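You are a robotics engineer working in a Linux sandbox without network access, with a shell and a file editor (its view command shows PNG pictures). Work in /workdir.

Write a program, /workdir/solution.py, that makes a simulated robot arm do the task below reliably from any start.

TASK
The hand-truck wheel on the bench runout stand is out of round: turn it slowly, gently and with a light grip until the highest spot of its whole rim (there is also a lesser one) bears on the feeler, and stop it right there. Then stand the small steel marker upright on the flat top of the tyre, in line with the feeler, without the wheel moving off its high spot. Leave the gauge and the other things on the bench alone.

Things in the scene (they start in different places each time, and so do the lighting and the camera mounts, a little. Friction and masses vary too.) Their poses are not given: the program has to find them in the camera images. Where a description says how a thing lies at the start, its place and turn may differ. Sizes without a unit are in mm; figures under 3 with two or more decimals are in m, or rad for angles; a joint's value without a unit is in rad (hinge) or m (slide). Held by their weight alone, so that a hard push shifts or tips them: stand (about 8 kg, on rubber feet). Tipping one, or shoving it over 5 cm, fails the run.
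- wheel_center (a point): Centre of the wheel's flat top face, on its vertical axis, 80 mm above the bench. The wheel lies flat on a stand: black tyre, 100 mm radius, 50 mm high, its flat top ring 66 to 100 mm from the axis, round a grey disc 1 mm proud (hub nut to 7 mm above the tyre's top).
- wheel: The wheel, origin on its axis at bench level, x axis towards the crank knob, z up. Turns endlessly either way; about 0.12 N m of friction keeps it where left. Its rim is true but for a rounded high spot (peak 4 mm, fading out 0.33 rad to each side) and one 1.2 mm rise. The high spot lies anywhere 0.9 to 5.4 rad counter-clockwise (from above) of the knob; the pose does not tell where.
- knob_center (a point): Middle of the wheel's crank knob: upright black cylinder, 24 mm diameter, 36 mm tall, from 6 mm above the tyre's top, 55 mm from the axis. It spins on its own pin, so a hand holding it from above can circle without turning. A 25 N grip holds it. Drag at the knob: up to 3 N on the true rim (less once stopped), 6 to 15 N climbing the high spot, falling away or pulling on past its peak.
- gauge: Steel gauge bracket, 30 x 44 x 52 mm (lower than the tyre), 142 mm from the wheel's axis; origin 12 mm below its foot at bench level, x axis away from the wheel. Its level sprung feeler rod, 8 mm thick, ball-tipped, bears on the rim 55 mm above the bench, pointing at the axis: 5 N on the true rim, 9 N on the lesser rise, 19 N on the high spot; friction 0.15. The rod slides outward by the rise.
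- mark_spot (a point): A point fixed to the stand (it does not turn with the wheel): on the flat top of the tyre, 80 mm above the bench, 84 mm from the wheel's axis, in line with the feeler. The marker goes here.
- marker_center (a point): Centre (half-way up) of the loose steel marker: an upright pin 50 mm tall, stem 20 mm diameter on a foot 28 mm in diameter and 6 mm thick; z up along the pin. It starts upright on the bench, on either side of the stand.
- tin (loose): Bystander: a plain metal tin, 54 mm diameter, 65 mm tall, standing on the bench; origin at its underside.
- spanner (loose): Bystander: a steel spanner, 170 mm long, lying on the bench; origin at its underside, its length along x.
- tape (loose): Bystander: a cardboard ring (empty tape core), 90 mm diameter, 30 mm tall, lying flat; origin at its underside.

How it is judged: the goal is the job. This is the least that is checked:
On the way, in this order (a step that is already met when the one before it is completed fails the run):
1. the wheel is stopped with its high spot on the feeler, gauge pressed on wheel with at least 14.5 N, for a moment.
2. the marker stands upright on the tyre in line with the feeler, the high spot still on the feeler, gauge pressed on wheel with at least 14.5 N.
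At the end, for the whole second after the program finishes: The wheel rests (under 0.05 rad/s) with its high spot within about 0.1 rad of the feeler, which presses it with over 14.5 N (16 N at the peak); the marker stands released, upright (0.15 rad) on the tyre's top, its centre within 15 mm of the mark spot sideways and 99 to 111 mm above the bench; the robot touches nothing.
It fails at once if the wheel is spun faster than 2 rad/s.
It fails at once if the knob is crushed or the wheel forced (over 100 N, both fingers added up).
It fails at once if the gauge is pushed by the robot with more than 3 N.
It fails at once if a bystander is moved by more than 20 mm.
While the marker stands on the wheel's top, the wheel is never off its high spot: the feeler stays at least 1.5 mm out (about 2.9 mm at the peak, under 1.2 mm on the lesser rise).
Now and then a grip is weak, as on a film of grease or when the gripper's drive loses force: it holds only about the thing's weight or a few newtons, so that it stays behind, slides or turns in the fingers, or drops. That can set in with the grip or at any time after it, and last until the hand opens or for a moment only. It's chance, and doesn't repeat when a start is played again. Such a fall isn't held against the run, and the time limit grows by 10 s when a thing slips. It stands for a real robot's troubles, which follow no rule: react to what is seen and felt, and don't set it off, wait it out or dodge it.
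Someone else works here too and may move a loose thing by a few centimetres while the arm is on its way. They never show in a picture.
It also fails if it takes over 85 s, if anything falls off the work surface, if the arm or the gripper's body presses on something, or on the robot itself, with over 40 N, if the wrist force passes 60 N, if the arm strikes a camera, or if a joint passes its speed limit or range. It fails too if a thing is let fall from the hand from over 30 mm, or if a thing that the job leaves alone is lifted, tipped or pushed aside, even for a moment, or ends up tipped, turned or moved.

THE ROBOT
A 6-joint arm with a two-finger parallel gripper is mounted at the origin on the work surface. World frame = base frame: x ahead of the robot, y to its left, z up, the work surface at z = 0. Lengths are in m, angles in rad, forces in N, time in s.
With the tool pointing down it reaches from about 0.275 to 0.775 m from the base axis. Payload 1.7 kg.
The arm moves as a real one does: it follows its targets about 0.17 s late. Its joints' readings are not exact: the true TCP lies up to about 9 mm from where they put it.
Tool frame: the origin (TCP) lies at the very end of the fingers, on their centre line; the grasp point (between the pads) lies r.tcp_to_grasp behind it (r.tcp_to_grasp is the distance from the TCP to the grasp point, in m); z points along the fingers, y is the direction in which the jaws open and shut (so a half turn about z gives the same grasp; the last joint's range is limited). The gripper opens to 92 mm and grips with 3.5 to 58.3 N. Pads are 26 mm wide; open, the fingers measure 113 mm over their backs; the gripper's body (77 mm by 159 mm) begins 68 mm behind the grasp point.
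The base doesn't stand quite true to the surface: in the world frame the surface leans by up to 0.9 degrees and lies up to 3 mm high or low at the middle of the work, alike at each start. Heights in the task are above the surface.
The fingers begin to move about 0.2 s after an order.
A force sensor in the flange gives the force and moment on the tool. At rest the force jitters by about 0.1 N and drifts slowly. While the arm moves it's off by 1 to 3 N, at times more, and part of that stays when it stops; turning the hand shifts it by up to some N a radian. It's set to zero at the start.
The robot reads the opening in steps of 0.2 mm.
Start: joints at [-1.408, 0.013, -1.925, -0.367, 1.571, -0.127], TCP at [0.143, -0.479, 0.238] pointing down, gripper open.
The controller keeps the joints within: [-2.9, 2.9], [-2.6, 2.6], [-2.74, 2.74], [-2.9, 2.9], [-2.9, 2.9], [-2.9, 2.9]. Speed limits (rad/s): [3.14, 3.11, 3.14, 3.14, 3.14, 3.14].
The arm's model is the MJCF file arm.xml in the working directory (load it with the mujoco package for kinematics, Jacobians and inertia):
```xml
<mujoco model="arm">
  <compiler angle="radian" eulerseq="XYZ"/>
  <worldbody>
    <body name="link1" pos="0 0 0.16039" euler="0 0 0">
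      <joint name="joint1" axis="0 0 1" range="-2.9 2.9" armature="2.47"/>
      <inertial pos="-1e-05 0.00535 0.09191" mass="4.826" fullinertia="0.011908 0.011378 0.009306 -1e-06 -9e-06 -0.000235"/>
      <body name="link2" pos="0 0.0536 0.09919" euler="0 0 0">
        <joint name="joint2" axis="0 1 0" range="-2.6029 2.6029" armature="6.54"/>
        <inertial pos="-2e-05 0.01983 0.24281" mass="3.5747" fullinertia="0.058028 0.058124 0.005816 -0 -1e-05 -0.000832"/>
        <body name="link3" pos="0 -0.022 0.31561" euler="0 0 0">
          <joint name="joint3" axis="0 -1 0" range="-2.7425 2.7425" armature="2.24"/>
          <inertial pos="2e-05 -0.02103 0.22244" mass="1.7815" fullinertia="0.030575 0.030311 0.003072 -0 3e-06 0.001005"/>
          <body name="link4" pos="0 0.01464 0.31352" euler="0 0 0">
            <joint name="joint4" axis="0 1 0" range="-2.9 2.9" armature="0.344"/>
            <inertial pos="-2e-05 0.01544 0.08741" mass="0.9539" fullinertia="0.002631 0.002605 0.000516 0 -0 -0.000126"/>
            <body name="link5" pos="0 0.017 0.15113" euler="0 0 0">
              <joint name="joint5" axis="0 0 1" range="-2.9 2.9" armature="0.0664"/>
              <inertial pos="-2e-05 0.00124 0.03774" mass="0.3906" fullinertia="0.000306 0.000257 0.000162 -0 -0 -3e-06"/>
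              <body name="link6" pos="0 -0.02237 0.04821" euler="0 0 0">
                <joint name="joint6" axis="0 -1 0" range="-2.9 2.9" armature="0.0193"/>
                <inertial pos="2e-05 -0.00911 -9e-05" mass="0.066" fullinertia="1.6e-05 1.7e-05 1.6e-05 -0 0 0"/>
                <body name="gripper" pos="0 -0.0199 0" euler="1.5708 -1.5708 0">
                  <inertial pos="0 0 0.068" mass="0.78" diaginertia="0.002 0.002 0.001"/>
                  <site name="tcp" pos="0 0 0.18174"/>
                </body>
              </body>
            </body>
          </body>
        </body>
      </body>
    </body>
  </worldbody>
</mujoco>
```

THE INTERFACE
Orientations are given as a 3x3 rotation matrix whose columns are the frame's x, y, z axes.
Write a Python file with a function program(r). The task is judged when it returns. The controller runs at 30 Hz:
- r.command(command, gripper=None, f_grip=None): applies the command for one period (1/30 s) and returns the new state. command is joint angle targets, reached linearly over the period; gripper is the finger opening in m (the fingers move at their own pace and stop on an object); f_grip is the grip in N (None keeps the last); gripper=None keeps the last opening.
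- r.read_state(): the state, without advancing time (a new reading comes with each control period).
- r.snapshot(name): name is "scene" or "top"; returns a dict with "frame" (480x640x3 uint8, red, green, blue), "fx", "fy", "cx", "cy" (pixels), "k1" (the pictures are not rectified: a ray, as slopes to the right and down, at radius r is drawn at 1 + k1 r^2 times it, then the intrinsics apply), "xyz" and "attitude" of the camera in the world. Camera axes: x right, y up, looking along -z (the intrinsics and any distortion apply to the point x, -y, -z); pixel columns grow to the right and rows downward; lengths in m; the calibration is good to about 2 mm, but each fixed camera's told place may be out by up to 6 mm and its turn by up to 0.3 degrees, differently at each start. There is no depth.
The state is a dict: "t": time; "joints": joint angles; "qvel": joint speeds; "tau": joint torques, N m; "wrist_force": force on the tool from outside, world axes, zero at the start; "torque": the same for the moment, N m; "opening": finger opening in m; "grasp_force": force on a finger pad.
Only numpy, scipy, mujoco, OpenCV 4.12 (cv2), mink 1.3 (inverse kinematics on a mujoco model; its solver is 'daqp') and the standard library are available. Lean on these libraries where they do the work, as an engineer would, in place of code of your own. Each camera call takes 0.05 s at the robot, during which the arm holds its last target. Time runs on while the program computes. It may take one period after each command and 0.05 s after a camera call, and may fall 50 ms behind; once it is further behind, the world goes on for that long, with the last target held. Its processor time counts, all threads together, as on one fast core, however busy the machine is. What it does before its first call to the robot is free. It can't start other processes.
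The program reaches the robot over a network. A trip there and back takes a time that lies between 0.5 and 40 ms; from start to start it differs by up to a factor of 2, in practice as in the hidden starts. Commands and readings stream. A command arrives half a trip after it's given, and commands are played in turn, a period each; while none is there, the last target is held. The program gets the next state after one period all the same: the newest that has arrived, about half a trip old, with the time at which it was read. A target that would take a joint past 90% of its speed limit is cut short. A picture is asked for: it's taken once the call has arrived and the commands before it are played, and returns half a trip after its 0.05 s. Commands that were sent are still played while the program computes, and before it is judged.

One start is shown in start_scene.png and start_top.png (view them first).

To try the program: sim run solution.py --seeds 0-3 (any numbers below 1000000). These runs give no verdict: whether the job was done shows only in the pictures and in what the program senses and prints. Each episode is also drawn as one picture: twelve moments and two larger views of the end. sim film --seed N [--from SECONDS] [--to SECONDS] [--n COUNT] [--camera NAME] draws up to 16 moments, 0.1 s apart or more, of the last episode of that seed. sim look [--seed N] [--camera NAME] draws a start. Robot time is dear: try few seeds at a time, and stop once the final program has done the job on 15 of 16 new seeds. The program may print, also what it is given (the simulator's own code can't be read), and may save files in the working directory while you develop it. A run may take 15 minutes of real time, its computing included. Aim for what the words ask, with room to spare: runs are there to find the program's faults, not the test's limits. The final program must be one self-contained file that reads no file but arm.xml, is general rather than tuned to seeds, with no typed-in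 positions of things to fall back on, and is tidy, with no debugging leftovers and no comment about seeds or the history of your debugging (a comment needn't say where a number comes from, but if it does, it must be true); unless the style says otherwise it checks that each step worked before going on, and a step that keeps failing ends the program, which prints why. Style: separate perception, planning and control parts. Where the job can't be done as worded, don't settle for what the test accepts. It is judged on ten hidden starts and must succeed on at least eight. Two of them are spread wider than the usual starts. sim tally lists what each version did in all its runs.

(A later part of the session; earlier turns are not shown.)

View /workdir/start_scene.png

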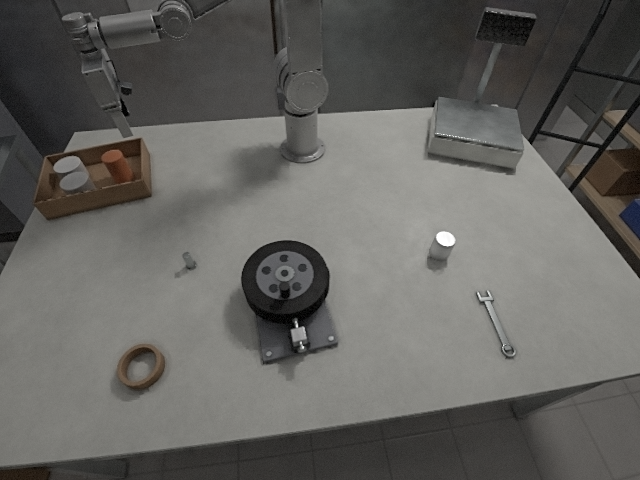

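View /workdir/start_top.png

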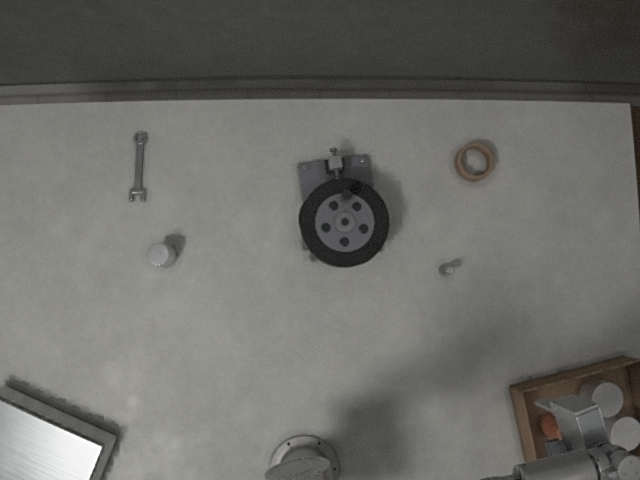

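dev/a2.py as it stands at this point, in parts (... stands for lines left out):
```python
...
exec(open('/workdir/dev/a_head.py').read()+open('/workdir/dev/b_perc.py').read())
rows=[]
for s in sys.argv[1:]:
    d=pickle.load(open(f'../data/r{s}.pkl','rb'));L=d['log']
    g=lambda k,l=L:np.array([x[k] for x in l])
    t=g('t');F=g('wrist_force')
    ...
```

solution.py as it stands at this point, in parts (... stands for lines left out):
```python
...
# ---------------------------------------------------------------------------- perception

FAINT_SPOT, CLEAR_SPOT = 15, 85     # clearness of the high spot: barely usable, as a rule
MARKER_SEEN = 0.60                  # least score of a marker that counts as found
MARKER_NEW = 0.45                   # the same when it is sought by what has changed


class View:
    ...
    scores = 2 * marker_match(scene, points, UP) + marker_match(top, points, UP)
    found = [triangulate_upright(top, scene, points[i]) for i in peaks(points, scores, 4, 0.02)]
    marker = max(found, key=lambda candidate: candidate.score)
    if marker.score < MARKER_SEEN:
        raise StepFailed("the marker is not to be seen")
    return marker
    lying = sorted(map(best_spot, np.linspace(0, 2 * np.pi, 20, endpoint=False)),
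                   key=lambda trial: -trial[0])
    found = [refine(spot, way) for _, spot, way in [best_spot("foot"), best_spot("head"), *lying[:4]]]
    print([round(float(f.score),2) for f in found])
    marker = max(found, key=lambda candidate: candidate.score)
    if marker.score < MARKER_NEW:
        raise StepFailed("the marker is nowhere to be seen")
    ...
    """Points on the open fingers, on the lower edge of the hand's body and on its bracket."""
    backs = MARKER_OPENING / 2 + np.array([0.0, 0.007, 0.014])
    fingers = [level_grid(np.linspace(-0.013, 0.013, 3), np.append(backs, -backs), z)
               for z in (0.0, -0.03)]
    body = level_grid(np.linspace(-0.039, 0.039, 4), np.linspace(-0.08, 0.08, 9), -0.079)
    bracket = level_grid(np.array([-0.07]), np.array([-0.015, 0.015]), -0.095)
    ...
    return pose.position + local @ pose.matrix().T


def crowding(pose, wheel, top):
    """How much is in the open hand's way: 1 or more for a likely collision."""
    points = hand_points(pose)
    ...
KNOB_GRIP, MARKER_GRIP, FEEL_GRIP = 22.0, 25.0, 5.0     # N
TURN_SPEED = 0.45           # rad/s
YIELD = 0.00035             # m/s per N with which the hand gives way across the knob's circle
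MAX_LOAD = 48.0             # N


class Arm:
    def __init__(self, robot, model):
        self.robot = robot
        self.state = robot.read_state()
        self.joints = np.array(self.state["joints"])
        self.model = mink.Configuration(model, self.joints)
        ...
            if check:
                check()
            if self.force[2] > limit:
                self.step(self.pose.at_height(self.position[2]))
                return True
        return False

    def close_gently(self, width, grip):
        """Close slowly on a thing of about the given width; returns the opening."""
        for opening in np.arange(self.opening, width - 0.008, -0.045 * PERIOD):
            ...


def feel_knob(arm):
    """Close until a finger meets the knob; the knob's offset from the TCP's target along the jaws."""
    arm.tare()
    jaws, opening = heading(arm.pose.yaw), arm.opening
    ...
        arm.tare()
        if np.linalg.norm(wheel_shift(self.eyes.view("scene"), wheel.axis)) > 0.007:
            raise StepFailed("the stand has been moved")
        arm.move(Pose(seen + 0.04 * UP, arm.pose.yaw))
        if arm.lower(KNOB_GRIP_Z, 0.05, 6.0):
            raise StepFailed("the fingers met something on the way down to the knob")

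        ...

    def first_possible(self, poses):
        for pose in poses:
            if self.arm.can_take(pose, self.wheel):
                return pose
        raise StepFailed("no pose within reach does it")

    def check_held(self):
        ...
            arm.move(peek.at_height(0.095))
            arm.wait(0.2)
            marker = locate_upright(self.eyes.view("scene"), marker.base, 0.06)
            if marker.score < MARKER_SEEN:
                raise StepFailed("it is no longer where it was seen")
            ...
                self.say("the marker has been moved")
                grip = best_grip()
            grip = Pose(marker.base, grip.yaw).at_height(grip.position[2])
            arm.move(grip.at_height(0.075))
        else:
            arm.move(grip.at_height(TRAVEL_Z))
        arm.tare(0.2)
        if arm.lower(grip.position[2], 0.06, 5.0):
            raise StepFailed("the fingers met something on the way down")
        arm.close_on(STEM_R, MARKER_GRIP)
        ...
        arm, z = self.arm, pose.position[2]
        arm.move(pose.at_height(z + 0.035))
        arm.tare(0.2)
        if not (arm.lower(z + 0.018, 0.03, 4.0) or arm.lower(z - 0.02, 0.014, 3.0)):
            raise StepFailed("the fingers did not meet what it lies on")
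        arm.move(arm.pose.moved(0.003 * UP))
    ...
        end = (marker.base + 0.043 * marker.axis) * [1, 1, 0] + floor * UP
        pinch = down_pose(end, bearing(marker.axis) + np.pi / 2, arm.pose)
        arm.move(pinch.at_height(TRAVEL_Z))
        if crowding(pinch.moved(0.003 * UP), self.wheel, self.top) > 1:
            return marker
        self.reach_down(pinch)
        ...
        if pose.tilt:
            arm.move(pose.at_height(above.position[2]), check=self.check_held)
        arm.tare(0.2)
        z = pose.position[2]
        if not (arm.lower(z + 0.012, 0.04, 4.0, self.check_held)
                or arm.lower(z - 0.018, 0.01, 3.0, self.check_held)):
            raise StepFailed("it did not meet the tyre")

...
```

```bash
cd /workdir/dev; python - <<'E'
import re
s=open('d_ctrl.py').read()
s=s.replace('''                self.step(self.pose.at_height(self.position[2]))
                return True''','''                contact = self.pose.at_height(self.position[2])
                # The arm lags its target, so it stops sooner if the target recoils for a moment.
                self.step(contact.moved(0.2 * rate * UP))
                self.wait(0.1)
                self.step(contact)
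                return True''')
s=s.replace('MAX_LOAD = 48.0             # N','MAX_LOAD = 48.0             # N\nWARY_SPEED, TOUCH_SPEED = 0.03, 0.009       # m/s down where contact is possible, and expected')
s=s.replace('''    def close_gently''','''    def touch_down(self, z, check=None):
        """Go down until something is touched near height z; False if nothing was."""
        return (self.lower(z + 0.012, WARY_SPEED, 4.0, check)
                or self.lower(z - 0.018, TOUCH_SPEED, 3.0, check))

    def close_gently''')
s=s.replace('''"""Close until a finger meets the knob; the knob's offset from the TCP's target along the jaws."""''','''"""Close until a finger meets the knob; returns its offset from the hand along the jaws."""''')
s=s.replace('class Arm:\n','class Arm:\n    """Streams joint targets for hand poses, and keeps the latest readings."""\n\n')
open('d_ctrl.py','w').write(s)

s=open('c_plan.py').read()
s=s.replace('for z in (0.0, -0.03)]','for z in (0.0, -0.025, -0.05)]')
s=s.replace('''def crowding(''','''def hits_stand(pose, wheel):
    points = hand_points(pose)
    return np.any(points[:, 2] + 0.008 < wheel.height_under(points, 0.002))


def crowding(''')
open('c_plan.py','w').write(s)

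s=open('b_perc.py').read()
s=s.replace("    print([round(float(f.score),2) for f in found])\n","")
s=s.replace('''MARKER_SEEN = 0.60                  # least score of a marker that counts as found
MARKER_NEW = 0.45                   # the same when it is sought by what has changed
''','''MARKER_SEEN = 0.60                  # least score of the marker when it is first sought
MARKER_SEEN_AGAIN = 0.45            # the same when a place or a change points to it
''').replace('MARKER_NEW','MARKER_SEEN_AGAIN')
open('b_perc.py','w').write(s)

s=open('e_job.py').read()
s=re.sub(r'(?m)^ +print\((\[|marker).*\n','',s)
s=s.replace('if marker.score < MARKER_SEEN:','if marker.score < MARKER_SEEN_AGAIN:')
s=s.replace('arm.lower(KNOB_GRIP_Z, 0.05, 6.0)','arm.lower(KNOB_GRIP_Z, WARY_SPEED, 5.0)').replace('seen + 0.04 * UP','seen + 0.035 * UP').replace('arm.lower(grip.position[2], 0.06, 5.0)','arm.lower(grip.position[2], WARY_SPEED, 5.0)').replace('grip.at_height(0.075)','grip.at_height(0.07)')
s=s.replace('if not (arm.lower(z + 0.018, 0.03, 4.0) or arm.lower(z - 0.02, 0.014, 3.0)):','if not arm.touch_down(z):')
s=s.replace('''        z = pose.position[2]
        if not (arm.lower(z + 0.012, 0.04, 4.0, self.check_held)
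                or arm.lower(z - 0.018, 0.01, 3.0, self.check_held)):''','''        if not arm.touch_down(pose.position[2], self.check_held):''')
s=s.replace('if self.arm.can_take(pose, self.wheel):','if not hits_stand(pose, self.wheel) and self.arm.can_take(pose, self.wheel):').replace('no pose within reach does it','the hand has no room there')
s=s.replace('''        if crowding(pinch.moved(0.003 * UP), self.wheel, self.top) > 1:''','''        if crowding(pinch.moved(0.008 * UP), self.wheel, self.top) > 2:''')
open('e_job.py','w').write(s)
E
cat a_head.py b_perc.py c_plan.py d_ctrl.py e_job.py > ../solution.py; cat ../solution.py | head -420
python - <<'E'
import pickle,numpy as np
for s in range(1,21):
    L=pickle.load(open(f'../data/r{s}.pkl','rb'))['log']
    f=np.array([x['grasp_force'] for x in L]);o=np.array([x['opening'] for x in L]);ok=(o<.026)&(o>.018)
    from scipy.ndimage import binary_erosion as be
    ok=be(ok,np.ones(31)); print(s,f[ok].min().round(1),end='; ')
E
```

```bash
cd /workdir; tail -n +421 solution.py
```

```text
"""Turn a wheel until its high spot bears on the feeler, then stand the marker on the tyre.

Perception  finds the wheel, its knob, its high spot, the gauge and the marker in the pictures.
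Planning    turns those into hand poses and paths.
Control     moves the arm and the fingers, guided by the wrist force.
The job     strings the steps together, checks each one and retries those that fail.
"""
from dataclasses import dataclass
from functools import cached_property

import cv2
import mink
import mujoco
import numpy as np
from scipy import ndimage
from scipy.optimize import least_squares, minimize
from scipy.spatial.transform import Rotation

# Sizes of the things (m, rad); heights are above the bench.
TYRE_R, TYRE_TOP, TYRE_BOTTOM = 0.100, 0.080, 0.030
DISC_R, DISC_TOP = 0.066, 0.081
HUB_R, HUB_TOP = 0.022, 0.087
HOLE_ORBIT, HOLE_R = 0.043, 0.010
KNOB_ORBIT, KNOB_R, KNOB_BOTTOM, KNOB_TOP = 0.055, 0.012, 0.086, 0.122
SPOT_RISE, SPOT_HALF_WIDTH = 0.004, 0.33
GAUGE_ORBIT, GAUGE_HALF, GAUGE_TOP = 0.141, 0.014, 0.063
FEELER_END = 0.180
PLATE_END, PLATE_HALF, PLATE_TOP = 0.161, 0.085, 0.012
MARK_ORBIT = 0.084
STEM_R, FOOT_R, FOOT_TOP, MARKER_TOP = 0.010, 0.014, 0.006, 0.050
LYING_SLOPE = np.arctan((FOOT_R - STEM_R) / (MARKER_TOP - FOOT_TOP))
TAPE_TOP, TIN_TOP = 0.030, 0.065

REACH_MIN, REACH_MAX = 0.275, 0.775
PERIOD = 1 / 30
UP = np.array([0.0, 0.0, 1.0])


class StepFailed(Exception):
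    """A step did not do what it should; the message says why."""


def wrap(angle):
    return (angle + np.pi) % (2 * np.pi) - np.pi


def heading(angle):
    """Level unit vector(s) at the given angle(s) from the x axis."""
    angle = np.asarray(angle, float)
    return np.stack([np.cos(angle), np.sin(angle), np.zeros_like(angle)], -1)


def bearing(vector):
    return np.arctan2(vector[..., 1], vector[..., 0])


def unit(vector):
    return vector / (np.linalg.norm(vector, axis=-1, keepdims=True) + 1e-12)


# ---------------------------------------------------------------------------- perception

FAINT_SPOT, CLEAR_SPOT = 15, 85     # clearness of the high spot: barely usable, as a rule
MARKER_SEEN = 0.60                  # least score of the marker when it is first sought
MARKER_SEEN_AGAIN = 0.45            # the same when a place or a change points to it


class View:
    """The mean of a few pictures from one camera, addressed by points in the world."""

    def __init__(self, shots, shift=0.0):
        self.cal = shots[0]
        self.origin = self.cal["xyz"] + shift
        colour = np.mean([s["frame"] for s in shots], axis=0, dtype=np.float32)
        self.grey = colour.mean(axis=2)
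        log = cv2.GaussianBlur(np.log(self.grey + 20), (0, 0), 0.6)
        self.slope = cv2.merge([cv2.Sobel(log, -1, 1, 0) / 8, cv2.Sobel(log, -1, 0, 1) / 8])
        self.log, self.colour = log, colour

    @cached_property
    def contrast(self):
        """Per pixel, the log of its brightness over that of its surroundings."""
        ground = cv2.medianBlur(self.grey.round().astype(np.uint8), 41).astype(np.float32)
        return self.log - np.log(ground + 20)

    @cached_property
    def standing_out(self):
        """Per pixel, from 0 (like its surroundings) to 1 (clearly lighter or darker)."""
        return np.clip(np.abs(self.contrast) / 0.08 - 0.3, 0, 1)

    @cached_property
    def glint(self):
        """Per pixel, from 0 to 1 (far too bright to be the bench or a shadow)."""
        return np.clip(self.contrast / 0.15 - 0.4, 0, 1)

    @cached_property
    def cardboard(self):
        """Per pixel, from 0 (grey) to 1 (brown)."""
        warmth = cv2.blur((self.colour[..., 0] - self.colour[..., 2]) / (self.grey + 20), (3, 3))
        return np.clip((warmth - np.median(warmth)) / 0.1 - 1, 0, 1)

    @cached_property
    def small_things(self):
        """Per pixel, 1 in a blob no larger than the marker with its shadow, else 0."""
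        blobs = ndimage.binary_fill_holes(np.linalg.norm(self.slope, axis=-1) > 0.03)
        _, labels, stats, _ = cv2.connectedComponentsWithStats(blobs.astype(np.uint8))
        area = stats[:, cv2.CC_STAT_AREA]
        return ((area > 50) & (area < 550))[labels].astype(np.float32)

    def pixels(self, points):
        cal = self.cal
        local = (points - self.origin) @ cal["attitude"]
        x, y = -local[..., 0] / local[..., 2], local[..., 1] / local[..., 2]
        bend = 1 + cal["k1"] * (x * x + y * y)
        return np.stack([cal["fx"] * x * bend + cal["cx"], cal["fy"] * y * bend + cal["cy"]], -1)

    @staticmethod
    def sample(image, pixels):
        grid = pixels.reshape(-1, pixels.shape[-2], 2).astype(np.float32)
        values = cv2.remap(image, grid, None, cv2.INTER_LINEAR, borderMode=cv2.BORDER_REPLICATE)
        return values.reshape(pixels.shape[:-1] + image.shape[2:])

    def read(self, image, points):
        return self.sample(image, self.pixels(points))

    def outline_match(self, points, tangents, faint):
        """How well edges in the picture follow an outline (points on the last axis but one).

        From 1 (sharp edges along all of it) over 0 to -1 (edges across it). Edges count
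        half at a relative change in brightness of `faint` per pixel.
        """
        pixels = self.pixels(points)
        along = unit(self.pixels(points + 0.001 * tangents) - pixels)
        slope = self.sample(self.slope, pixels)
        across = np.abs(slope[..., 0] * along[..., 1] - slope[..., 1] * along[..., 0])
        lengthwise = np.abs(np.sum(slope * along, -1))
        return np.mean((across - lengthwise) / (np.linalg.norm(slope, axis=-1) + faint), -1)

    def edge_radii(self, centres, angles, radii, sign):
        """Radius of the strongest step up (sign 1) or down (-1) on each ray from a centre."""
        rays = centres[..., None, :] + radii[:, None] * heading(angles)[:, None]
        steps = ndimage.gaussian_filter1d(self.read(self.grey, rays), 0.001 / (radii[1] - radii[0]),
                                          order=1, mode="nearest")
        return radii[np.argmax(sign * steps, axis=1)]


@dataclass
class Wheel:
    """The wheel as seen; the angles are bearings from its axis."""
    axis: np.ndarray    # at bench level
    feeler: float
    knob: float

    @property
    def knob_place(self):
        return self.axis + KNOB_ORBIT * heading(self.knob)

    @property
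    def mark_spot(self):
        return self.axis + MARK_ORBIT * heading(self.feeler) + TYRE_TOP * UP

    def height_under(self, points, margin=0.0):
        """Height of the stand and what is on it under each point, its parts widened by a margin."""
        local = (points - self.axis) @ Rotation.from_euler("z", self.feeler).as_matrix()
        along, aside = local[..., 0], np.abs(local[..., 1])
        radius = np.hypot(along, aside)
        from_knob = np.linalg.norm((points - self.knob_place)[..., :2], axis=-1)
        gauge = (aside < GAUGE_HALF + margin) & (along > 0) & (along < FEELER_END + margin)
        plate = (aside < PLATE_HALF + margin) & (along > 0) & (along < PLATE_END + margin)
        return np.select(
            [from_knob < KNOB_R + margin, radius < HUB_R + margin, radius < TYRE_R + margin,
             gauge, plate], [KNOB_TOP, HUB_TOP, TYRE_TOP, GAUGE_TOP, PLATE_TOP], 0.0)


class HighSpot:
    """Pools the sightings of the high spot, and the climbs felt, as angles from the knob."""

    def __init__(self):
        self.votes = []

    def see(self, top, wheel):
        spot, clearness = find_high_spot(top, wheel.axis)
        if clearness > FAINT_SPOT:
            self.votes.append((spot - wheel.knob, (clearness / CLEAR_SPOT) ** 2))

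    def feel(self, wheel, turn_left):
        self.votes.append((wheel.feeler - wheel.knob - turn_left, 1.0))

    def forget(self):
        self.votes = []

    def turn_left(self, wheel):
        """The shortest turn that brings the high spot onto the feeler."""
        if not self.votes:
            raise StepFailed("no high spot shows on the rim")
        leads, weights = np.array(self.votes).T
        apart = wrap(leads - leads[:, None])
        support = weights * (np.abs(apart) < 0.15)
        best = support.sum(1).argmax()
        lead = leads[best] + np.average(apart[best], weights=support[best])
        return wrap(wheel.feeler - wheel.knob - lead)


def level_grid(xs, ys, z=0.0):
    return np.stack(np.broadcast_arrays(xs[:, None], ys[None, :], z), -1)


def within_reach(points, margin=0.0):
    distance = np.linalg.norm(points[..., :2], axis=-1)
    return (distance > REACH_MIN - margin) & (distance < REACH_MAX + margin)


def find_tyre(view):
    """Rough place of the wheel's axis: a dark ring with brighter things in and around it."""
    step = 0.004
    grid = level_grid(np.arange(0.1, 0.95, step), np.arange(-0.7, 0.7, step), TYRE_TOP)
    picture = view.read(view.log, grid)
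    offsets = np.arange(-32, 33) * step
    radius = np.hypot(offsets[:, None], offsets[None, :])

    def ring_mean(inner, outer):
        ring = ((radius > inner) & (radius < outer)).astype(np.float32)
        return cv2.filter2D(picture, -1, ring / ring.sum())

    tyre = ring_mean(DISC_R + step, TYRE_R - step)
    contrast = np.minimum(ring_mean(0, DISC_R - step), ring_mean(TYRE_R + step, 0.125)) - tyre
    contrast[~within_reach(grid)] = 0
    if contrast.max() < 0.15:
        raise StepFailed("no wheel in the picture")
    return grid.reshape(-1, 3)[contrast.argmax()] * [1, 1, 0]


def fit_axis(view, axis):
    """The wheel's axis, from a circle fitted to the edge of the grey disc."""
    angles = np.linspace(0, 2 * np.pi, 120, endpoint=False)
    rays = heading(angles)[:, :2]
    for span in (0.022, 0.010, 0.005):
        radii = np.arange(DISC_R - span, DISC_R + span, 0.0002)
        edge = view.edge_radii(axis + DISC_TOP * UP, angles, radii, -1)
        fit = least_squares(lambda v: 1e3 * (rays @ v + DISC_R - edge), [0, 0], loss="cauchy")
        axis = axis + [*fit.x, 0]
    if np.mean(np.abs(fit.fun) < 1.5) < 0.6:
        raise StepFailed("the wheel's disc is not clearly in view")
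    return axis


def best_angle(score, centre=0.0, span=np.pi, step=0.005):
    angles = centre + np.arange(-span, span, step)
    return wrap(angles[np.argmax(ndimage.gaussian_filter1d(score(angles), 0.01 / step))])


def turned(points, angles):
    """The points turned about z by each of the angles."""
    matrices = Rotation.from_euler("z", angles[:, None]).as_matrix()
    return np.einsum("aij,pj->api", matrices, points)


def line(start, end, count):
    start, end = np.array(start, float), np.array(end, float)
    points = start + np.linspace(0.1, 0.9, count)[:, None] * (end - start)
    return points, np.tile(unit(end - start), (count, 1))


def circle(centre, radius, count):
    angles = np.linspace(0, 2 * np.pi, count, endpoint=False)
    return centre + radius * heading(angles), heading(angles + np.pi / 2)


def turned_match(views, axis, parts, angles):
    """Match of an outline, given in a frame on the wheel's axis, at each angle of that frame."""
    points, tangents = (turned(np.concatenate(p), angles) for p in zip(*parts))
    return sum(view.outline_match(axis + points, tangents, 0.06) for view in views)


def find_feeler(top, scene, axis):
    """Bearing of the feeler, from the outlines of the gauge's top and of the stand's plate."""
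    near, far = GAUGE_ORBIT - GAUGE_HALF, GAUGE_ORBIT + GAUGE_HALF
    gauge = [line((x, -GAUGE_HALF, GAUGE_TOP), (x, GAUGE_HALF, GAUGE_TOP), 8) for x in (near, far)]
    gauge += [line((near, y, GAUGE_TOP), (far, y, GAUGE_TOP), 12) for y in (-GAUGE_HALF, GAUGE_HALF)]
    plate = [line((0.08, y, PLATE_TOP), (PLATE_END, y, PLATE_TOP), 8)
             for y in (-PLATE_HALF, PLATE_HALF)]
    plate.append(line((PLATE_END, -PLATE_HALF, PLATE_TOP), (PLATE_END, PLATE_HALF, PLATE_TOP), 12))
    rough = best_angle(lambda a: turned_match((top, scene), axis, gauge + plate, a), step=0.01)
    return best_angle(lambda a: turned_match((top,), axis, gauge, a), rough, 0.06, 0.002)


def find_knob(views, axis):
    """Bearing of the knob: it stands midway between two of the disc's five holes."""
    pitch = 2 * np.pi / 5
    holes = [circle(HOLE_ORBIT * heading((k + 0.5) * pitch) + DISC_TOP * UP, HOLE_R, 16)
             for k in range(5)]
    phase = best_angle(lambda a: turned_match(views, axis, holes, a), span=0.6 * pitch)
    choices = phase + pitch * np.arange(5)
    body = np.concatenate([circle(np.array([KNOB_ORBIT, 0, z]), 0.6 * KNOB_R, 8)[0]
                           for z in np.linspace(KNOB_BOTTOM, KNOB_TOP, 4)])
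    light = sum(view.read(view.log, axis + turned(body, choices)).mean(-1) for view in views)
    return wrap(choices[np.argmin(light)])


def find_high_spot(view, axis):
    """(bearing, clearness) of the highest spot of the whole rim, from the tyre's outline."""
    angles = np.linspace(0, 2 * np.pi, 360, endpoint=False)
    rays = heading(angles)
    wall_shows = rays @ (view.origin - axis) > TYRE_R
    centres = axis + np.where(wall_shows, TYRE_BOTTOM, TYRE_TOP)[:, None] * UP
    rim = 1e3 * (view.edge_radii(centres, angles, np.arange(0.095, 0.109, 0.0001), 1) - TYRE_R)
    basis = rays + UP
    rise = least_squares(lambda v: rim - basis @ v, np.zeros(3), loss="cauchy", f_scale=0.3).fun

    def gain(spots):
        shape = 1e3 * SPOT_RISE * np.maximum(
            0, 1 - (wrap(angles - spots[:, None]) / SPOT_HALF_WIDTH) ** 2)
        return np.sum(np.log1p(2 * rise ** 2) - np.log1p(2 * (rise - shape) ** 2), -1)

    spot = best_angle(gain)
    return spot, gain(np.array([spot]))[0]


def wheel_shift(view, axis):
    """How far the wheel now stands from `axis`; part of it may be hidden."""
    offsets = np.arange(-0.05, 0.051, 0.002)
    shifts = level_grid(offsets, offsets).reshape(-1, 1, 3)
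    inside, outside = (view.read(view.log, shifts + circle(axis + DISC_TOP * UP, radius, 72)[0])
                       for radius in (DISC_R - 0.003, DISC_R + 0.003))
    return shifts[np.clip(inside - outside, -0.3, 0.3).mean(-1).argmax(), 0]


def marker_outline(view, bases, axes, grow=0.0):
    """Points and tangents of the outline of a marker, from its foot's centre and its axis."""
    bases, axes = np.broadcast_arrays(bases, axes)
    sight = bases - view.origin
    side = unit(np.cross(axes, sight))[..., None, :]
    away = np.cross(side, axes[..., None, :])
    away = away * -np.sign(np.sum(sight * axes, -1))[..., None, None]
    axes = axes[..., None, :]
    points, tangents = [], []
    for radius, height, angles in ((STEM_R, MARKER_TOP, np.linspace(-1.6, 1.6, 9)),
                                   (FOOT_R, FOOT_TOP / 2, np.linspace(1.3, 2 * np.pi - 1.3, 11))):
        cos, sin = np.cos(angles)[:, None], np.sin(angles)[:, None]
        points.append((radius + grow) * (cos * away + sin * side) + height * axes)
        tangents.append(cos * side - sin * away)
    for sign in (-1, 1):
        points.append(sign * (STEM_R + grow) * side + np.linspace(0.022, 0.045, 5)[:, None] * axes)
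        tangents.append(np.broadcast_to(axes, points[-1].shape))
    return bases[..., None, :] + np.concatenate(points, -2), np.concatenate(tangents, -2)


def glint_match(view, bases, axes):
    """Highlights belong on the marker's end face, not just outside its outline."""
    face = (bases + MARKER_TOP * axes)[..., None, :] + circle(0, STEM_R / 2, 6)[0]
    outside = marker_outline(view, bases, axes, 0.004)[0]
    return 0.3 * view.read(view.glint, face).mean(-1) - view.read(view.glint, outside).mean(-1)


def marker_match(view, bases, axes):
    """How much the picture looks like the marker at each of the given poses."""
    def standing_out(grow):
        return view.read(view.standing_out, marker_outline(view, bases, axes, grow)[0]).mean(-1)

    inside = marker_outline(view, bases, axes, -0.007)[0]
    return (view.outline_match(*marker_outline(view, bases, axes), 0.02)
            + 0.4 * standing_out(-0.004) - 0.2 * (standing_out(0.006) + standing_out(0.016))
            + 0.3 * view.read(view.small_things, inside).mean(-1) + glint_match(view, bases, axes))


@dataclass
class Marker:
    base: np.ndarray    # centre of the foot's underside
    axis: np.ndarray    # from the foot to the top
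    score: float

    @property
    def upright(self):
        return self.axis[2] > 0.9

    @property
    def middle(self):
        return self.base + MARKER_TOP / 2 * self.axis

    def end_for_end(self):
        """The lying marker in the same place with its ends exchanged."""
        axis = self.axis * [-1, -1, 1]
        return Marker(self.middle - MARKER_TOP / 2 * axis, axis, self.score)


def polish(score, start, steps):
    """Local maximum of a score near `start`."""
    simplex = start + np.vstack([np.zeros(len(start)), np.diag(steps)])
    return minimize(lambda v: -score(v), start, method="Nelder-Mead",
                    options={"initial_simplex": simplex, "xatol": 3e-4, "fatol": 2e-3}).x


def peaks(points, scores, count, apart):
    """Indices of the best-scoring points, no two of them closer than `apart`."""
    scores = scores.copy()
    for _ in range(count):
        best = scores.argmax()
        scores[np.linalg.norm(points - points[best], axis=1) < apart] = -np.inf
        yield best


def locate_upright(view, guess, span):
    """The upright marker as one view shows it, within `span` of a guess and at its height."""
    offsets = np.arange(-span, span + 1e-6, 0.002)
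    grid = guess + level_grid(offsets, offsets).reshape(-1, 3)
    start = grid[marker_match(view, grid, UP).argmax()]
    place = polish(lambda v: marker_match(view, np.append(v, guess[2]), UP), start[:2], [0.001] * 2)
    base = np.append(place, guess[2])
    return Marker(base, UP, marker_match(view, base, UP))


def upright_edges(view, bases):
    """Match of the edges alone of an upright marker, its top face included."""
    face, tangents = circle(MARKER_TOP * UP, STEM_R, 16)
    return (2 * view.outline_match(*marker_outline(view, bases, UP), 0.04)
            + view.outline_match(bases[..., None, :] + face, tangents, 0.04)) / 3


def triangulate_upright(top, scene, guess):
    """The upright marker near a guess: the slanted view gives a ray, the top view the place on it."""
1 22.0; 2 22.0; 3 22.0; 4 22.0; 5 22.0; 6 22.0; 7 22.0; 8 22.0; 9 7.7; 10 22.0; 11 22.0; 12 22.0; 13 7.1; 14 22.0; 15 22.0; 16 17.9; 17 22.0; 18 22.0; 19 22.0; 20 22.0;
```

```text
    seen = locate_upright(scene, guess, 0.008)
    sight = scene.origin - seen.base
    rises = np.arange(-0.013, 0.0135, 0.0005)
    bases = seen.base + np.outer(rises, sight / sight[2])
    trials = bases[:, None] + np.outer(np.arange(-0.004, 0.0045, 0.001), unit(np.cross(UP, sight)))
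    edges = (upright_edges(top, trials) + glint_match(top, trials, UP)).max(1)
    best = np.argmax(ndimage.gaussian_filter1d(edges, 2) - 0.06 * (rises / 0.01) ** 2)
    return Marker(bases[best], UP, (2 * seen.score + marker_match(top, trials[best], UP).max()) / 3)


def bench_grid():
    return level_grid(np.arange(0.1, REACH_MAX, 0.003), np.arange(-0.7, 0.7, 0.003))


def find_standing_marker(top, scene, wheel):
    """The marker where it starts: upright on the bench, clear of the stand."""
    grid = bench_grid()
    something = ndimage.maximum_filter(top.read(top.standing_out, grid + FOOT_R * UP) > 0.5, 5)
    brown = ndimage.maximum_filter(top.read(top.cardboard, grid + FOOT_R * UP) > 0.5, 5)
    points = grid[something & ~brown & within_reach(grid, 0.02)
                  & (wheel.height_under(grid, 0.01) == 0)]
    scores = 2 * marker_match(scene, points, UP) + marker_match(top, points, UP)
    found = [triangulate_upright(top, scene, points[i]) for i in peaks(points, scores, 4, 0.02)]
    marker = max(found, key=lambda candidate: candidate.score)
    if marker.score < MARKER_SEEN:
        raise StepFailed("the marker is not to be seen")
    return marker


def without_marker(view, marker):
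    """The view's log brightness with the marker painted over, to compare later pictures with."""
    mask = np.zeros(view.log.shape, np.uint8)
    outline = view.pixels(marker_outline(view, marker.base, marker.axis, 0.008)[0])
    cv2.fillConvexPoly(mask, cv2.convexHull(outline.round().astype(np.int32)), 1)
    return view.log - mask * view.contrast


def resting_pose(spots, way):
    """(base, axis) of a marker resting with its middle over the given points of a surface.

    `way` is "foot" or "head" for the end it stands on, or else the bearing of its top as it lies.
    """
    if way == "foot":
        return spots, UP
    if way == "head":
        return spots + MARKER_TOP * UP, -UP
    axis = np.cos(LYING_SLOPE) * heading(way) - np.sin(LYING_SLOPE) * UP
    return spots + FOOT_R * UP - MARKER_TOP / 2 * heading(way), axis


def find_handled_marker(views, backgrounds, wheel):
    """The marker wherever it has got to, standing or lying, from what is new in the pictures."""
    changes = [view.log - background for view, background in zip(views, backgrounds)]
    changes = [change - np.median(change) for change in changes]
    # Per pixel: whether it has changed, and whether it has brightened, which no shadow does.
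    news = [np.clip(cv2.merge([np.abs(c) / 0.08 - 0.5, c / 0.15 - 0.5]), 0, 1) for c in changes]

    def match(bases, axis):
        total = 0.0
        for view, new in zip(views, news):
            inside, outside = (view.read(new, marker_outline(view, bases, axis, grow)[0]).mean(-2)
                               for grow in (-0.004, 0.005))
            total += (view.outline_match(*marker_outline(view, bases, axis), 0.03)
                      + inside @ [0.6, 0.2] - outside @ [0.2, 1.5])
        return total / len(views)

    def refine(spot, way):
        def pose(v):
            return resting_pose(v[:3], way if isinstance(way, str) else way + 20 * v[3])

        def score(v):
            unlikely = 0.06 * ((v[2] - spot[2]) / 0.008) ** 2 + 0.08 * (way == "head")
            return match(*pose(v)) - unlikely

        best = polish(score, np.append(spot, 0.0), [0.002, 0.002, 0.003, 0.005])
        return Marker(*pose(best), score(best))

    def best_spot(way):
        scores = match(*resting_pose(spots, way))
        return scores.max(), spots[scores.argmax()], way

    grid = bench_grid()
    grid[..., 2] = wheel.height_under(grid)
    changed = [ndimage.uniform_filter(view.read(new, grid + FOOT_R * UP)[..., 0], 5)
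               for view, new in zip(views, news)]
    shown = (np.minimum(*changed) * within_reach(grid, 0.02)).ravel()
    spots = grid.reshape(-1, 3)[np.argsort(-shown)[:min(400, np.count_nonzero(shown > 0.3))]]
    if not len(spots):
        raise StepFailed("the marker is nowhere to be seen")
    lying = sorted(map(best_spot, np.linspace(0, 2 * np.pi, 20, endpoint=False)),
                   key=lambda trial: -trial[0])
    found = [refine(spot, way) for _, spot, way in [best_spot("foot"), best_spot("head"), *lying[:4]]]
    marker = max(found, key=lambda candidate: candidate.score)
    if marker.score < MARKER_SEEN_AGAIN:
        raise StepFailed("the marker is nowhere to be seen")
    return marker


class Eyes:
    """The two cameras, shifted so that they agree with each other and with the arm at the wheel."""

    def __init__(self, robot):
        self.robot = robot
        self.shifts = {"top": np.zeros(3), "scene": np.zeros(3)}
        self.aligned = False

    def view(self, name):
        return View([self.robot.snapshot(name) for _ in range(3)], self.shifts[name])

    def shift_by(self, offset):
        self.shifts = {name: shift + offset for name, shift in self.shifts.items()}

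    def align(self, top, scene):
        from_top = fit_axis(top, find_tyre(top))
        gap = fit_axis(scene, from_top + wheel_shift(scene, from_top)) - from_top
        for name, view, shift in (("top", top, gap / 2), ("scene", scene, -gap / 2)):
            self.shifts[name] = shift
            view.origin = view.origin + shift
        self.aligned = True

    def survey(self):
        """(wheel, top view, scene view); the arm must be out of the way."""
        top, scene = self.view("top"), self.view("scene")
        if not self.aligned:
            self.align(top, scene)
        axis = fit_axis(top, find_tyre(top))
        return Wheel(axis, find_feeler(top, scene, axis), find_knob((top, scene), axis)), top, scene


# ---------------------------------------------------------------------------- planning

TRAVEL_Z = 0.155            # fingertips clear the knob
KNOB_GRIP_Z = 0.104         # fingertips clear the hub nut
MARKER_GRIP_Z = 0.025       # fingertips above what the marker stands on
KNOB_OPENING, MARKER_OPENING = 0.070, 0.056
WRIST_ROOM = 2.6            # how far the last joint is turned at most


@dataclass
class Pose:
    """The TCP, the bearing of the jaws' axis, and the hand's tilt about that axis."""
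    position: np.ndarray
    yaw: float
    tilt: float = 0.0

    def matrix(self):
        jaws = heading(self.yaw)
        down = np.column_stack([np.cross(jaws, -UP), jaws, -UP])
        return down @ Rotation.from_euler("y", self.tilt).as_matrix()

    def moved(self, offset):
        return Pose(self.position + offset, self.yaw, self.tilt)

    def at_height(self, z):
        return self.moved((z - self.position[2]) * UP)


def wrist_angle(position, yaw):
    """About what the last joint reads with the hand pointing down."""
    return bearing(position) - yaw - np.pi / 2


def down_pose(position, jaws, now):
    """Of the poses with the jaws' axis along `jaws`, one near `now` that leaves the wrist room."""
    yaws = jaws + np.pi * np.arange(-4, 5)
    wrist = wrist_angle(position, yaws)
    cost = (np.abs(wrist - wrist_angle(now.position, now.yaw)) + 0.5 * np.abs(wrist)
            + 100 * (np.abs(wrist) > WRIST_ROOM))
    return Pose(position, yaws[cost.argmin()])


def path(start, end, speed):
    """Poses, one a period, from rest to rest; the TCP sweeps round the base rather than across it."""
    def polar(pose):
        p = pose.position
        return np.array([np.hypot(p[0], p[1]), bearing(p), p[2], pose.yaw, pose.tilt])

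    first = polar(start)
    change = polar(end) - first
    length = np.linalg.norm(change[:3] * [1, first[0] + change[0] / 2, 1])
    duration = max(length / speed, 2.2 * np.sqrt(length), abs(change[3] - change[1]) / 1.4,
                   abs(change[4]) / 0.7, 0.2)
    count = int(np.ceil(duration / PERIOD))
    for share in (1 - np.cos(np.pi * np.arange(1, count + 1) / count)) / 2:
        radius, angle, z, yaw, tilt = first + share * change
        yield Pose(radius * heading(angle) + z * UP, yaw, tilt)


def lookout_pose(wheel, side, now):
    """A pose to the given side (1 left, -1 right) from which the arm hides little of the bench."""
    position = 0.30 * heading(bearing(wheel.axis) + side * 0.7) + 0.22 * UP
    return down_pose(position, bearing(position) + np.pi / 2, now)


def peek_position(target, scene, back, z):
    """Above a target and a little behind it, so that the slanted camera still sees it."""
    return (target + back * unit((target - scene.origin) * [1, 1, 0])) * [1, 1, 0] + z * UP


def hand_points(pose):
    """Points on the open fingers, on the lower edge of the hand's body and on its bracket."""
    backs = MARKER_OPENING / 2 + np.array([0.0, 0.007, 0.014])
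    fingers = [level_grid(np.linspace(-0.013, 0.013, 3), np.append(backs, -backs), z)
               for z in (0.0, -0.025, -0.05)]
    body = level_grid(np.linspace(-0.039, 0.039, 4), np.linspace(-0.08, 0.08, 9), -0.079)
    bracket = level_grid(np.array([-0.07]), np.array([-0.015, 0.015]), -0.095)
    local = np.concatenate([part.reshape(-1, 3) for part in (*fingers, body, bracket)])
    return pose.position + local @ pose.matrix().T


def hits_stand(pose, wheel):
    points = hand_points(pose)
    return np.any(points[:, 2] + 0.008 < wheel.height_under(points, 0.002))


def crowding(pose, wheel, top):
    """How much is in the open hand's way: 1 or more for a likely collision."""
    points = hand_points(pose)
    z = points[:, 2]
    hits = np.mean([z < wheel.height_under(points, margin) for margin in (0, 0.005, 0.012)], axis=0)
    around = points[:, None] * [1, 1, 0] + circle(TAPE_TOP * UP, 0.008, 6)[0]
    hits += top.read(top.cardboard, around).mean(-1) * (z < TAPE_TOP + 0.01)
    unknown = top.read(top.standing_out, points) * (z < TIN_TOP)
    return hits.sum() + 0.015 * unknown.sum()


def standing_grips(marker, floor, wheel, top, scene, now):
    """Poses for gripping the standing marker from above, the best first.

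    Along the slanted camera's line of sight, where the marker's place is least sure, the
    closing jaws centre it, so that bearing is preferred.
    """
    sight = bearing(marker.base - scene.origin)
    position = marker.base * [1, 1, 0] + (floor + MARKER_GRIP_Z) * UP
    poses = [down_pose(position, sight + turn, now) for turn in np.radians(np.arange(-90, 90, 10))]
    return sorted(poses, key=lambda p: crowding(p, wheel, top) + 0.5 * np.sin(p.yaw - sight) ** 2)


def lying_grips(marker, floor, wheel, top):
    """Poses for gripping the lying marker, the best first.

    The hand leans over the marker's top, so that it need not turn all the way to level to
    stand the marker up. With a positive tilt the hand's bracket then ends up on top.
    """
    position = marker.middle * [1, 1, 0] + (floor + 0.009) * UP
    poses = []
    for sign in (1, -1):
        yaw = bearing(marker.axis) + sign * np.pi / 2
        yaw += 2 * np.pi * np.round(wrist_angle(position, yaw) / (2 * np.pi))
        poses += [Pose(position, yaw, sign * tilt) for tilt in (0.6, 0.45, 0.3)]
    return sorted(poses, key=lambda p: crowding(p, wheel, top) - abs(p.tilt) + 0.5 * (p.tilt < 0))


def placings(grip, marker, floor, wheel, top):
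    """Poses that stand the marker, taken with the given grip, on the mark spot, the best first."""
    if marker.upright:
        # With the jaws along the feeler, the marker is centred on the narrow ring of the tyre.
        return [down_pose(wheel.mark_spot + MARKER_GRIP_Z * UP, wheel.feeler, grip)]
    base = marker.base * [1, 1, 0] + (floor + FOOT_R) * UP
    held = grip.matrix().T @ (base - grip.position)
    tilt = grip.tilt - np.sign(grip.tilt) * (np.pi / 2 + LYING_SLOPE)
    poses = []
    for wrist in (-1.9, -1.57, -1.25, 1.25, 1.57, 1.9):     # leaning sideways keeps the forearm up
        pose = Pose(wheel.mark_spot, wrist_angle(wheel.mark_spot, 0.0) - wrist, tilt)
        poses.append(pose.moved(-pose.matrix() @ held))
    return sorted(poses, key=lambda p: crowding(p.moved(-0.008 * UP), wheel, top)
                  + 0.3 * abs(np.cos(wrist_angle(p.position, p.yaw)))
                  + 0.05 * abs(p.yaw - grip.yaw))


def carry_height(start, end, wheel):
    """Height of the TCP at which the marker clears the stand, even if it has slid in the fingers."""
    points = np.array([pose.position for pose in path(start, end, 0.3)])
    return max(wheel.height_under(points, 0.04).max(), TYRE_TOP) + MARKER_TOP + 0.005


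# ---------------------------------------------------------------------------- control

KNOB_GRIP, MARKER_GRIP, FEEL_GRIP = 22.0, 25.0, 5.0     # N
TURN_SPEED = 0.45           # rad/s
YIELD = 0.00035             # m/s per N with which the hand gives way across the knob's circle
MAX_LOAD = 48.0             # N
WARY_SPEED, TOUCH_SPEED = 0.03, 0.009       # m/s down where contact is possible, and expected


class Arm:
    """Streams joint targets for hand poses, and keeps the latest readings."""

    def __init__(self, robot, model):
        self.robot = robot
        self.state = robot.read_state()
        self.joints = np.array(self.state["joints"])
        self.model = mink.Configuration(model, self.joints)
        self.task = mink.FrameTask("tcp", "site", position_cost=1.0, orientation_cost=0.3)
        hand = self.model.get_transform_frame_to_world("tcp", "site")
        position = hand.translation().copy()
        yaw = wrist_angle(position, 0.0) - self.joints[5]
        self.pose = Pose(position, yaw + wrap(bearing(hand.rotation().as_matrix()[:, 1]) - yaw))
        self.zero = np.zeros(3)

    @property
    def time(self):
        return self.state["t"]

    @property
    def opening(self):
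        return self.state["opening"]

    @property
    def force(self):
        return self.state["wrist_force"] - self.zero

    @property
    def position(self):
        """The TCP according to the joints' readings."""
        self.model.update(self.state["joints"])
        return self.model.get_transform_frame_to_world("tcp", "site").translation().copy()

    def holds(self, radius):
        return abs(self.opening - 2 * radius) < 0.003

    def solve(self, pose, joints):
        """The joint angles near `joints` that give the pose, or None."""
        self.model.update(joints)
        rotation = mink.SO3.from_matrix(pose.matrix())
        self.task.set_target(mink.SE3.from_rotation_and_translation(rotation, pose.position))
        for _ in range(6):
            change = mink.solve_ik(self.model, [self.task], 1.0, "daqp", damping=1e-6)
            self.model.integrate_inplace(change, 1.0)
            if np.linalg.norm(self.task.compute_error(self.model)) < 1e-4:
                return self.model.q.copy()
        return None

    def can_take(self, pose, wheel):
        """Whether the arm gets to the pose, with room in its joints and its forearm clear."""
< truncated lines 336-381 >
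... from below stopped it first."""
        rate, overrun = 0.0, 6
        while overrun:
            left = self.pose.position[2] - z
            rate = min(speed, rate + 0.25 * PERIOD, np.sqrt(0.5 * max(left, 0)))
            self.step(self.pose.moved(-min(left, rate * PERIOD) * UP))
            overrun -= left < 1e-4
            if check:
                check()
            if self.force[2] > limit:
                contact = self.pose.at_height(self.position[2])
                # The arm lags its target, so it stops sooner if the target recoils for a moment.
                self.step(contact.moved(0.2 * rate * UP))
                self.wait(0.1)
                self.step(contact)
                return True
        return False

    def touch_down(self, z, check=None):
        """Go down until something is touched near height z; False if nothing was."""
        return (self.lower(z + 0.012, WARY_SPEED, 4.0, check)
                or self.lower(z - 0.018, TOUCH_SPEED, 3.0, check))

    def close_gently(self, width, grip):
        """Close slowly on a thing of about the given width; returns the opening."""
        for opening in np.arange(self.opening, width - 0.008, -0.045 * PERIOD):
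            self.step(opening=opening, grip=min(grip, 2 * FEEL_GRIP))
        self.wait(0.4, opening=0.0, grip=grip)
        return self.opening

    def close_on(self, radius, grip):
        """Grip a round thing and check that it is between the pads."""
        self.close_gently(2 * radius, grip)
        if not self.holds(radius):
            raise StepFailed(f"the fingers closed to {self.opening * 1e3:.0f} mm")

    def open_to(self, opening):
        """Let go slowly, then open fully."""
        start = self.opening
        if start < opening:
            for gap in np.linspace(0.001, 0.006, 6):
                self.step(opening=start + gap)
        self.wait(0.35, opening=opening)


def feel_knob(arm):
    """Close until a finger meets the knob; returns its offset from the hand along the jaws."""
    arm.tare()
    jaws, opening = heading(arm.pose.yaw), arm.opening
    while abs(arm.force @ jaws) < 1.2 and arm.state["grasp_force"] < 1.0:
        opening -= 0.035 * PERIOD
        if arm.opening < 2 * KNOB_R - 0.004 or opening < 0:
            raise StepFailed("the fingers did not find the knob")
        arm.step(opening=opening, grip=FEEL_GRIP)
    gap = max(arm.opening / 2 - KNOB_R, 0.0)
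    offset = np.sign(arm.force @ jaws) * gap + (arm.position - arm.pose.position) @ jaws
    arm.wait(0.3, opening=KNOB_OPENING)
    return offset * jaws


def crank(arm, axis, goal, turn):
    """Carry the gripped knob round `axis` by about `turn`, until it is at the bearing `goal`.

    The hand gives way to radial and vertical force. Returns (angle left, drag) along the way.
    """
    sense = np.sign(turn)
    angle = bearing(arm.pose.position - axis)
    centre = arm.pose.position - KNOB_ORBIT * heading(angle)
    left, speed, trace = abs(turn), 0.0, []
    deadline = arm.time + left / TURN_SPEED + 5.0
    while left > 0.015:
        speed = min(TURN_SPEED, speed + 1.0 * PERIOD, 0.06 + 1.3 * left)
        angle += sense * speed * PERIOD
        now = bearing(arm.position - axis)
        outward, force = heading(now), arm.force
        centre = centre + YIELD * PERIOD * ((force @ outward) * outward + 0.7 * force[2] * UP)
        arm.step(Pose(centre + KNOB_ORBIT * heading(angle), arm.pose.yaw))
        left += wrap(sense * (goal - now) - left)
        trace.append((left, -sense * force @ np.cross(UP, outward)))
        if not arm.holds(KNOB_R):
            raise StepFailed("the knob slipped in the fingers")
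        if np.linalg.norm(force) > MAX_LOAD or arm.time > deadline:
            raise StepFailed("the wheel does not follow the hand")
    return np.array(trace).reshape(-1, 2)


def climb_travel(trace):
    """How far the wheel went on after the drag had risen by a quarter up the high spot.

    0 if the drag never rose; None if the turn began too near the spot to tell.
    """
    left, drag = trace[8:].T
    true_rim = (left > SPOT_HALF_WIDTH + 0.05) & (left < SPOT_HALF_WIDTH + 0.5)
    if true_rim.sum() < 5:
        return None
    rise = ndimage.median_filter(drag, 3) - np.median(drag[true_rim])
    rise[left > SPOT_HALF_WIDTH + 0.2] = 0
    if rise.max() < 2.5:
        return 0.0
    below = np.flatnonzero(rise[:rise.argmax()] < rise.max() / 4)
    return left[below[-1]:below[-1] + 2].mean() - left[-1] if len(below) else None


# ---------------------------------------------------------------------------- the job

SPOT_TOLERANCE = 0.05       # rad
CLIMB_TO_PEAK = 0.29        # rad from a quarter of the rise in drag to where the turn is stopped
MARK_TOLERANCE = 0.009      # m
ATTEMPTS = 5


class Job:
    def __init__(self, robot, model):
        self.arm = Arm(robot, model)
        self.eyes = Eyes(robot)
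        self.high_spot = HighSpot()
        self.calibrated = False
        self.felt_axis = None
        self.side = -1          # of the wheel, on which the arm waits while the cameras look
        self.wheel = self.top = self.scene = None

    def say(self, text):
        print(f"{self.arm.time:5.1f} s  {text}")

    def look(self):
        self.wheel, self.top, self.scene = self.eyes.survey()

    def back_off(self):
        """Let go of whatever is held, clear the cameras' view and look again."""
        arm = self.arm
        if arm.opening < 0.035:
            arm.relax()
            arm.wait(0.2)
            arm.open_to(0.044)
        arm.rise(TRAVEL_Z)
        if arm.pose.tilt:
            arm.move(Pose(arm.pose.position, arm.pose.yaw))
        arm.move(lookout_pose(self.wheel, self.side, arm.pose))
        arm.wait(0.2)
        self.look()

    def run(self):
        self.look()
        marker = find_standing_marker(self.top, self.scene, self.wheel)
        self.side = -np.sign(wrap(bearing(marker.base) - bearing(self.wheel.axis)))
        self.seat_high_spot()
        self.stand_marker()

    # Step 1: the high spot onto the feeler.

    def seat_high_spot(self):
        self.high_spot.see(self.top, self.wheel)
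        for _ in range(ATTEMPTS):
            turn, travel = self.high_spot.turn_left(self.wheel), None
            try:
                travel = climb_travel(self.turn_wheel(turn))
            except StepFailed as trouble:
                self.say(f"turning: {trouble}")
            self.back_off()
            self.check_calibration()
            arrived = abs(self.high_spot.turn_left(self.wheel)) < 0.15
            if arrived and travel == 0:
                self.say("no climb was felt: looking for the high spot afresh")
                self.high_spot.forget()
            elif arrived and travel:
                self.high_spot.feel(self.wheel, np.sign(turn) * (CLIMB_TO_PEAK - travel))
            self.high_spot.see(self.top, self.wheel)
            left = self.high_spot.turn_left(self.wheel)
            self.say(f"the high spot is {left:+.3f} rad from the feeler")
            if abs(left) < SPOT_TOLERANCE:
                return
        raise StepFailed("the high spot could not be brought onto the feeler")

    def check_calibration(self):
        """A stand moved between the last picture and the touch must not pass for camera error."""
        if self.felt_axis is not None:
            error, self.felt_axis = self.felt_axis - self.wheel.axis, None
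            if np.linalg.norm(error) > 0.006:
                self.say("the stand is not where it was felt: aligning the cameras anew")
                self.eyes.shift_by(error)
                self.look()

    def turn_wheel(self, turn):
        arm, wheel = self.arm, self.wheel
        goal = wheel.knob + turn
        seen = wheel.knob_place + KNOB_GRIP_Z * UP
        # The radial touch comes first because it cannot turn the wheel.
        touches = [wheel.knob, wheel.knob + np.pi / 2][self.calibrated:]

        arm.step(opening=KNOB_OPENING)
        arm.move(down_pose(peek_position(seen, self.scene, 0.04, TRAVEL_Z), touches[0], arm.pose))
        arm.tare()
        if np.linalg.norm(wheel_shift(self.eyes.view("scene"), wheel.axis)) > 0.007:
            raise StepFailed("the stand has been moved")
        arm.move(Pose(seen + 0.035 * UP, arm.pose.yaw))
        if arm.lower(KNOB_GRIP_Z, WARY_SPEED, 5.0):
            raise StepFailed("the fingers met something on the way down to the knob")

        for jaws in touches:
            arm.move(down_pose(arm.pose.position, jaws, arm.pose))
            offset = feel_knob(arm)
            arm.move(arm.pose.moved(offset))
        error = (arm.pose.position - seen) * [1, 1, 0]
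        if np.linalg.norm(error) > 0.02:
            raise StepFailed("the knob is not where it was seen")
        if not self.calibrated:
            self.eyes.shift_by(error)
            self.calibrated, self.felt_axis = True, wheel.axis + error
        self.say(f"the knob is felt {np.round(error[:2] * 1e3, 1)} mm from where it was seen")

        # At the high spot, where the drag is greatest, a pad pushes the knob squarely.
        arm.move(down_pose(arm.pose.position, goal + np.pi / 2, arm.pose))
        arm.step(opening=0.040)
        arm.tare()
        arm.close_on(KNOB_R, KNOB_GRIP)
        trace = crank(arm, wheel.axis + error, goal, turn)
        self.say(f"turned {turn:+.2f} rad against up to {trace[:, 1].max(initial=0):.0f} N")
        return trace

    # Step 2: the marker onto the tyre.

    def stand_marker(self):
        marker = find_standing_marker(self.top, self.scene, self.wheel)
        backgrounds = [without_marker(view, marker) for view in (self.top, self.scene)]
        for _ in range(ATTEMPTS):
            try:
                self.carry_over(marker)
            except StepFailed as trouble:
                self.say(f"marker: {trouble}")
            self.back_off()
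            marker = find_handled_marker((self.top, self.scene), backgrounds, self.wheel)
            miss = np.linalg.norm((marker.base - self.wheel.mark_spot)[:2])
            left = self.high_spot.turn_left(self.wheel)
            self.say(f"the marker {'stands' if marker.upright else 'lies'} {miss * 1e3:.0f} mm from "
                     f"the mark spot, the high spot is {left:+.3f} rad from the feeler")
            if abs(left) > SPOT_TOLERANCE + 0.03:
                raise StepFailed("the wheel has moved off its high spot")
            if marker.axis[2] < -0.9:
                raise StepFailed("the marker stands on its head")
            if marker.upright and miss < MARK_TOLERANCE:
                return
        raise StepFailed("the marker could not be stood on the mark spot")

    def first_possible(self, poses):
        for pose in poses:
            if not hits_stand(pose, self.wheel) and self.arm.can_take(pose, self.wheel):
                return pose
        raise StepFailed("the hand has no room there")

    def check_held(self):
        if not self.arm.holds(STEM_R):
            raise StepFailed("it slipped from the fingers")

    def carry_over(self, marker):
        self.arm.step(opening=MARKER_OPENING)
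        floor = float(self.wheel.height_under(marker.middle, -0.003))
        if marker.upright:
            grip = self.pick_standing(marker, floor)
        else:
            marker = self.feel_ends(marker, floor)
            grip = self.pick_lying(marker, floor)
        self.place(self.first_possible(placings(grip, marker, floor, self.wheel, self.top)))

    def pick_standing(self, marker, floor):
        arm = self.arm

        def best_grip():
            return self.first_possible(
                standing_grips(marker, floor, self.wheel, self.top, self.scene, arm.pose))

        grip = best_grip()
        if floor == 0:      # someone may have moved it while the arm was on its way
            peek = Pose(peek_position(marker.base, self.scene, 0.05, TRAVEL_Z), grip.yaw)
            arm.move(peek)
            arm.move(peek.at_height(0.095))
            arm.wait(0.2)
            marker = locate_upright(self.eyes.view("scene"), marker.base, 0.06)
            if marker.score < MARKER_SEEN_AGAIN:
                raise StepFailed("it is no longer where it was seen")
            if np.linalg.norm((marker.base - grip.position)[:2]) > 0.01:
                self.say("the marker has been moved")
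                grip = best_grip()
            grip = Pose(marker.base, grip.yaw).at_height(grip.position[2])
            arm.move(grip.at_height(0.07))
        else:
            arm.move(grip.at_height(TRAVEL_Z))
        arm.tare(0.2)
        if arm.lower(grip.position[2], WARY_SPEED, 5.0):
            raise StepFailed("the fingers met something on the way down")
        arm.close_on(STEM_R, MARKER_GRIP)
        return grip

    def reach_down(self, pose):
        """Bring the open fingers down until they touch, about at the pose, and lift them clear."""
        arm, z = self.arm, pose.position[2]
        arm.move(pose.at_height(z + 0.035))
        arm.tare(0.2)
        if not arm.touch_down(z):
            raise StepFailed("the fingers did not meet what it lies on")
        arm.move(arm.pose.moved(0.003 * UP))

    def feel_ends(self, marker, floor):
        """The lying marker, the right way round: its shadow can pass for its foot in a picture."""
        arm = self.arm
        end = (marker.base + 0.043 * marker.axis) * [1, 1, 0] + floor * UP
        pinch = down_pose(end, bearing(marker.axis) + np.pi / 2, arm.pose)
        arm.move(pinch.at_height(TRAVEL_Z))
        if crowding(pinch.moved(0.008 * UP), self.wheel, self.top) > 2:
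            return marker
        self.reach_down(pinch)
        width = arm.close_gently(2 * STEM_R, FEEL_GRIP)
        arm.open_to(MARKER_OPENING)
        if not 2 * STEM_R - 0.003 < width < 2 * FOOT_R + 0.005:
            raise StepFailed("it does not lie where it was seen")
        return marker.end_for_end() if width > STEM_R + FOOT_R else marker

    def pick_lying(self, marker, floor):
        arm = self.arm
        grip = self.first_possible(lying_grips(marker, floor, self.wheel, self.top))
        if abs(grip.yaw - arm.pose.yaw) > 0.1:
            arm.rise(TRAVEL_Z)
            arm.move(Pose(grip.position, grip.yaw).at_height(TRAVEL_Z))
        self.reach_down(grip)
        arm.close_on(STEM_R, 1.5 * MARKER_GRIP)
        return grip

    def place(self, pose):
        arm = self.arm
        above = Pose(pose.position, pose.yaw).at_height(carry_height(arm.pose, pose, self.wheel))
        arm.rise(above.position[2], self.check_held)
        arm.move(above, check=self.check_held)
        if pose.tilt:
            arm.move(pose.at_height(above.position[2]), check=self.check_held)
        arm.tare(0.2)
        if not arm.touch_down(pose.position[2], self.check_held):
            raise StepFailed("it did not meet the tyre")


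def program(r):
    job = Job(r, mujoco.MjModel.from_xml_path("arm.xml"))
    try:
        job.run()
        job.say("done")
    except StepFailed as trouble:
        job.say(f"giving up: {trouble}")
```

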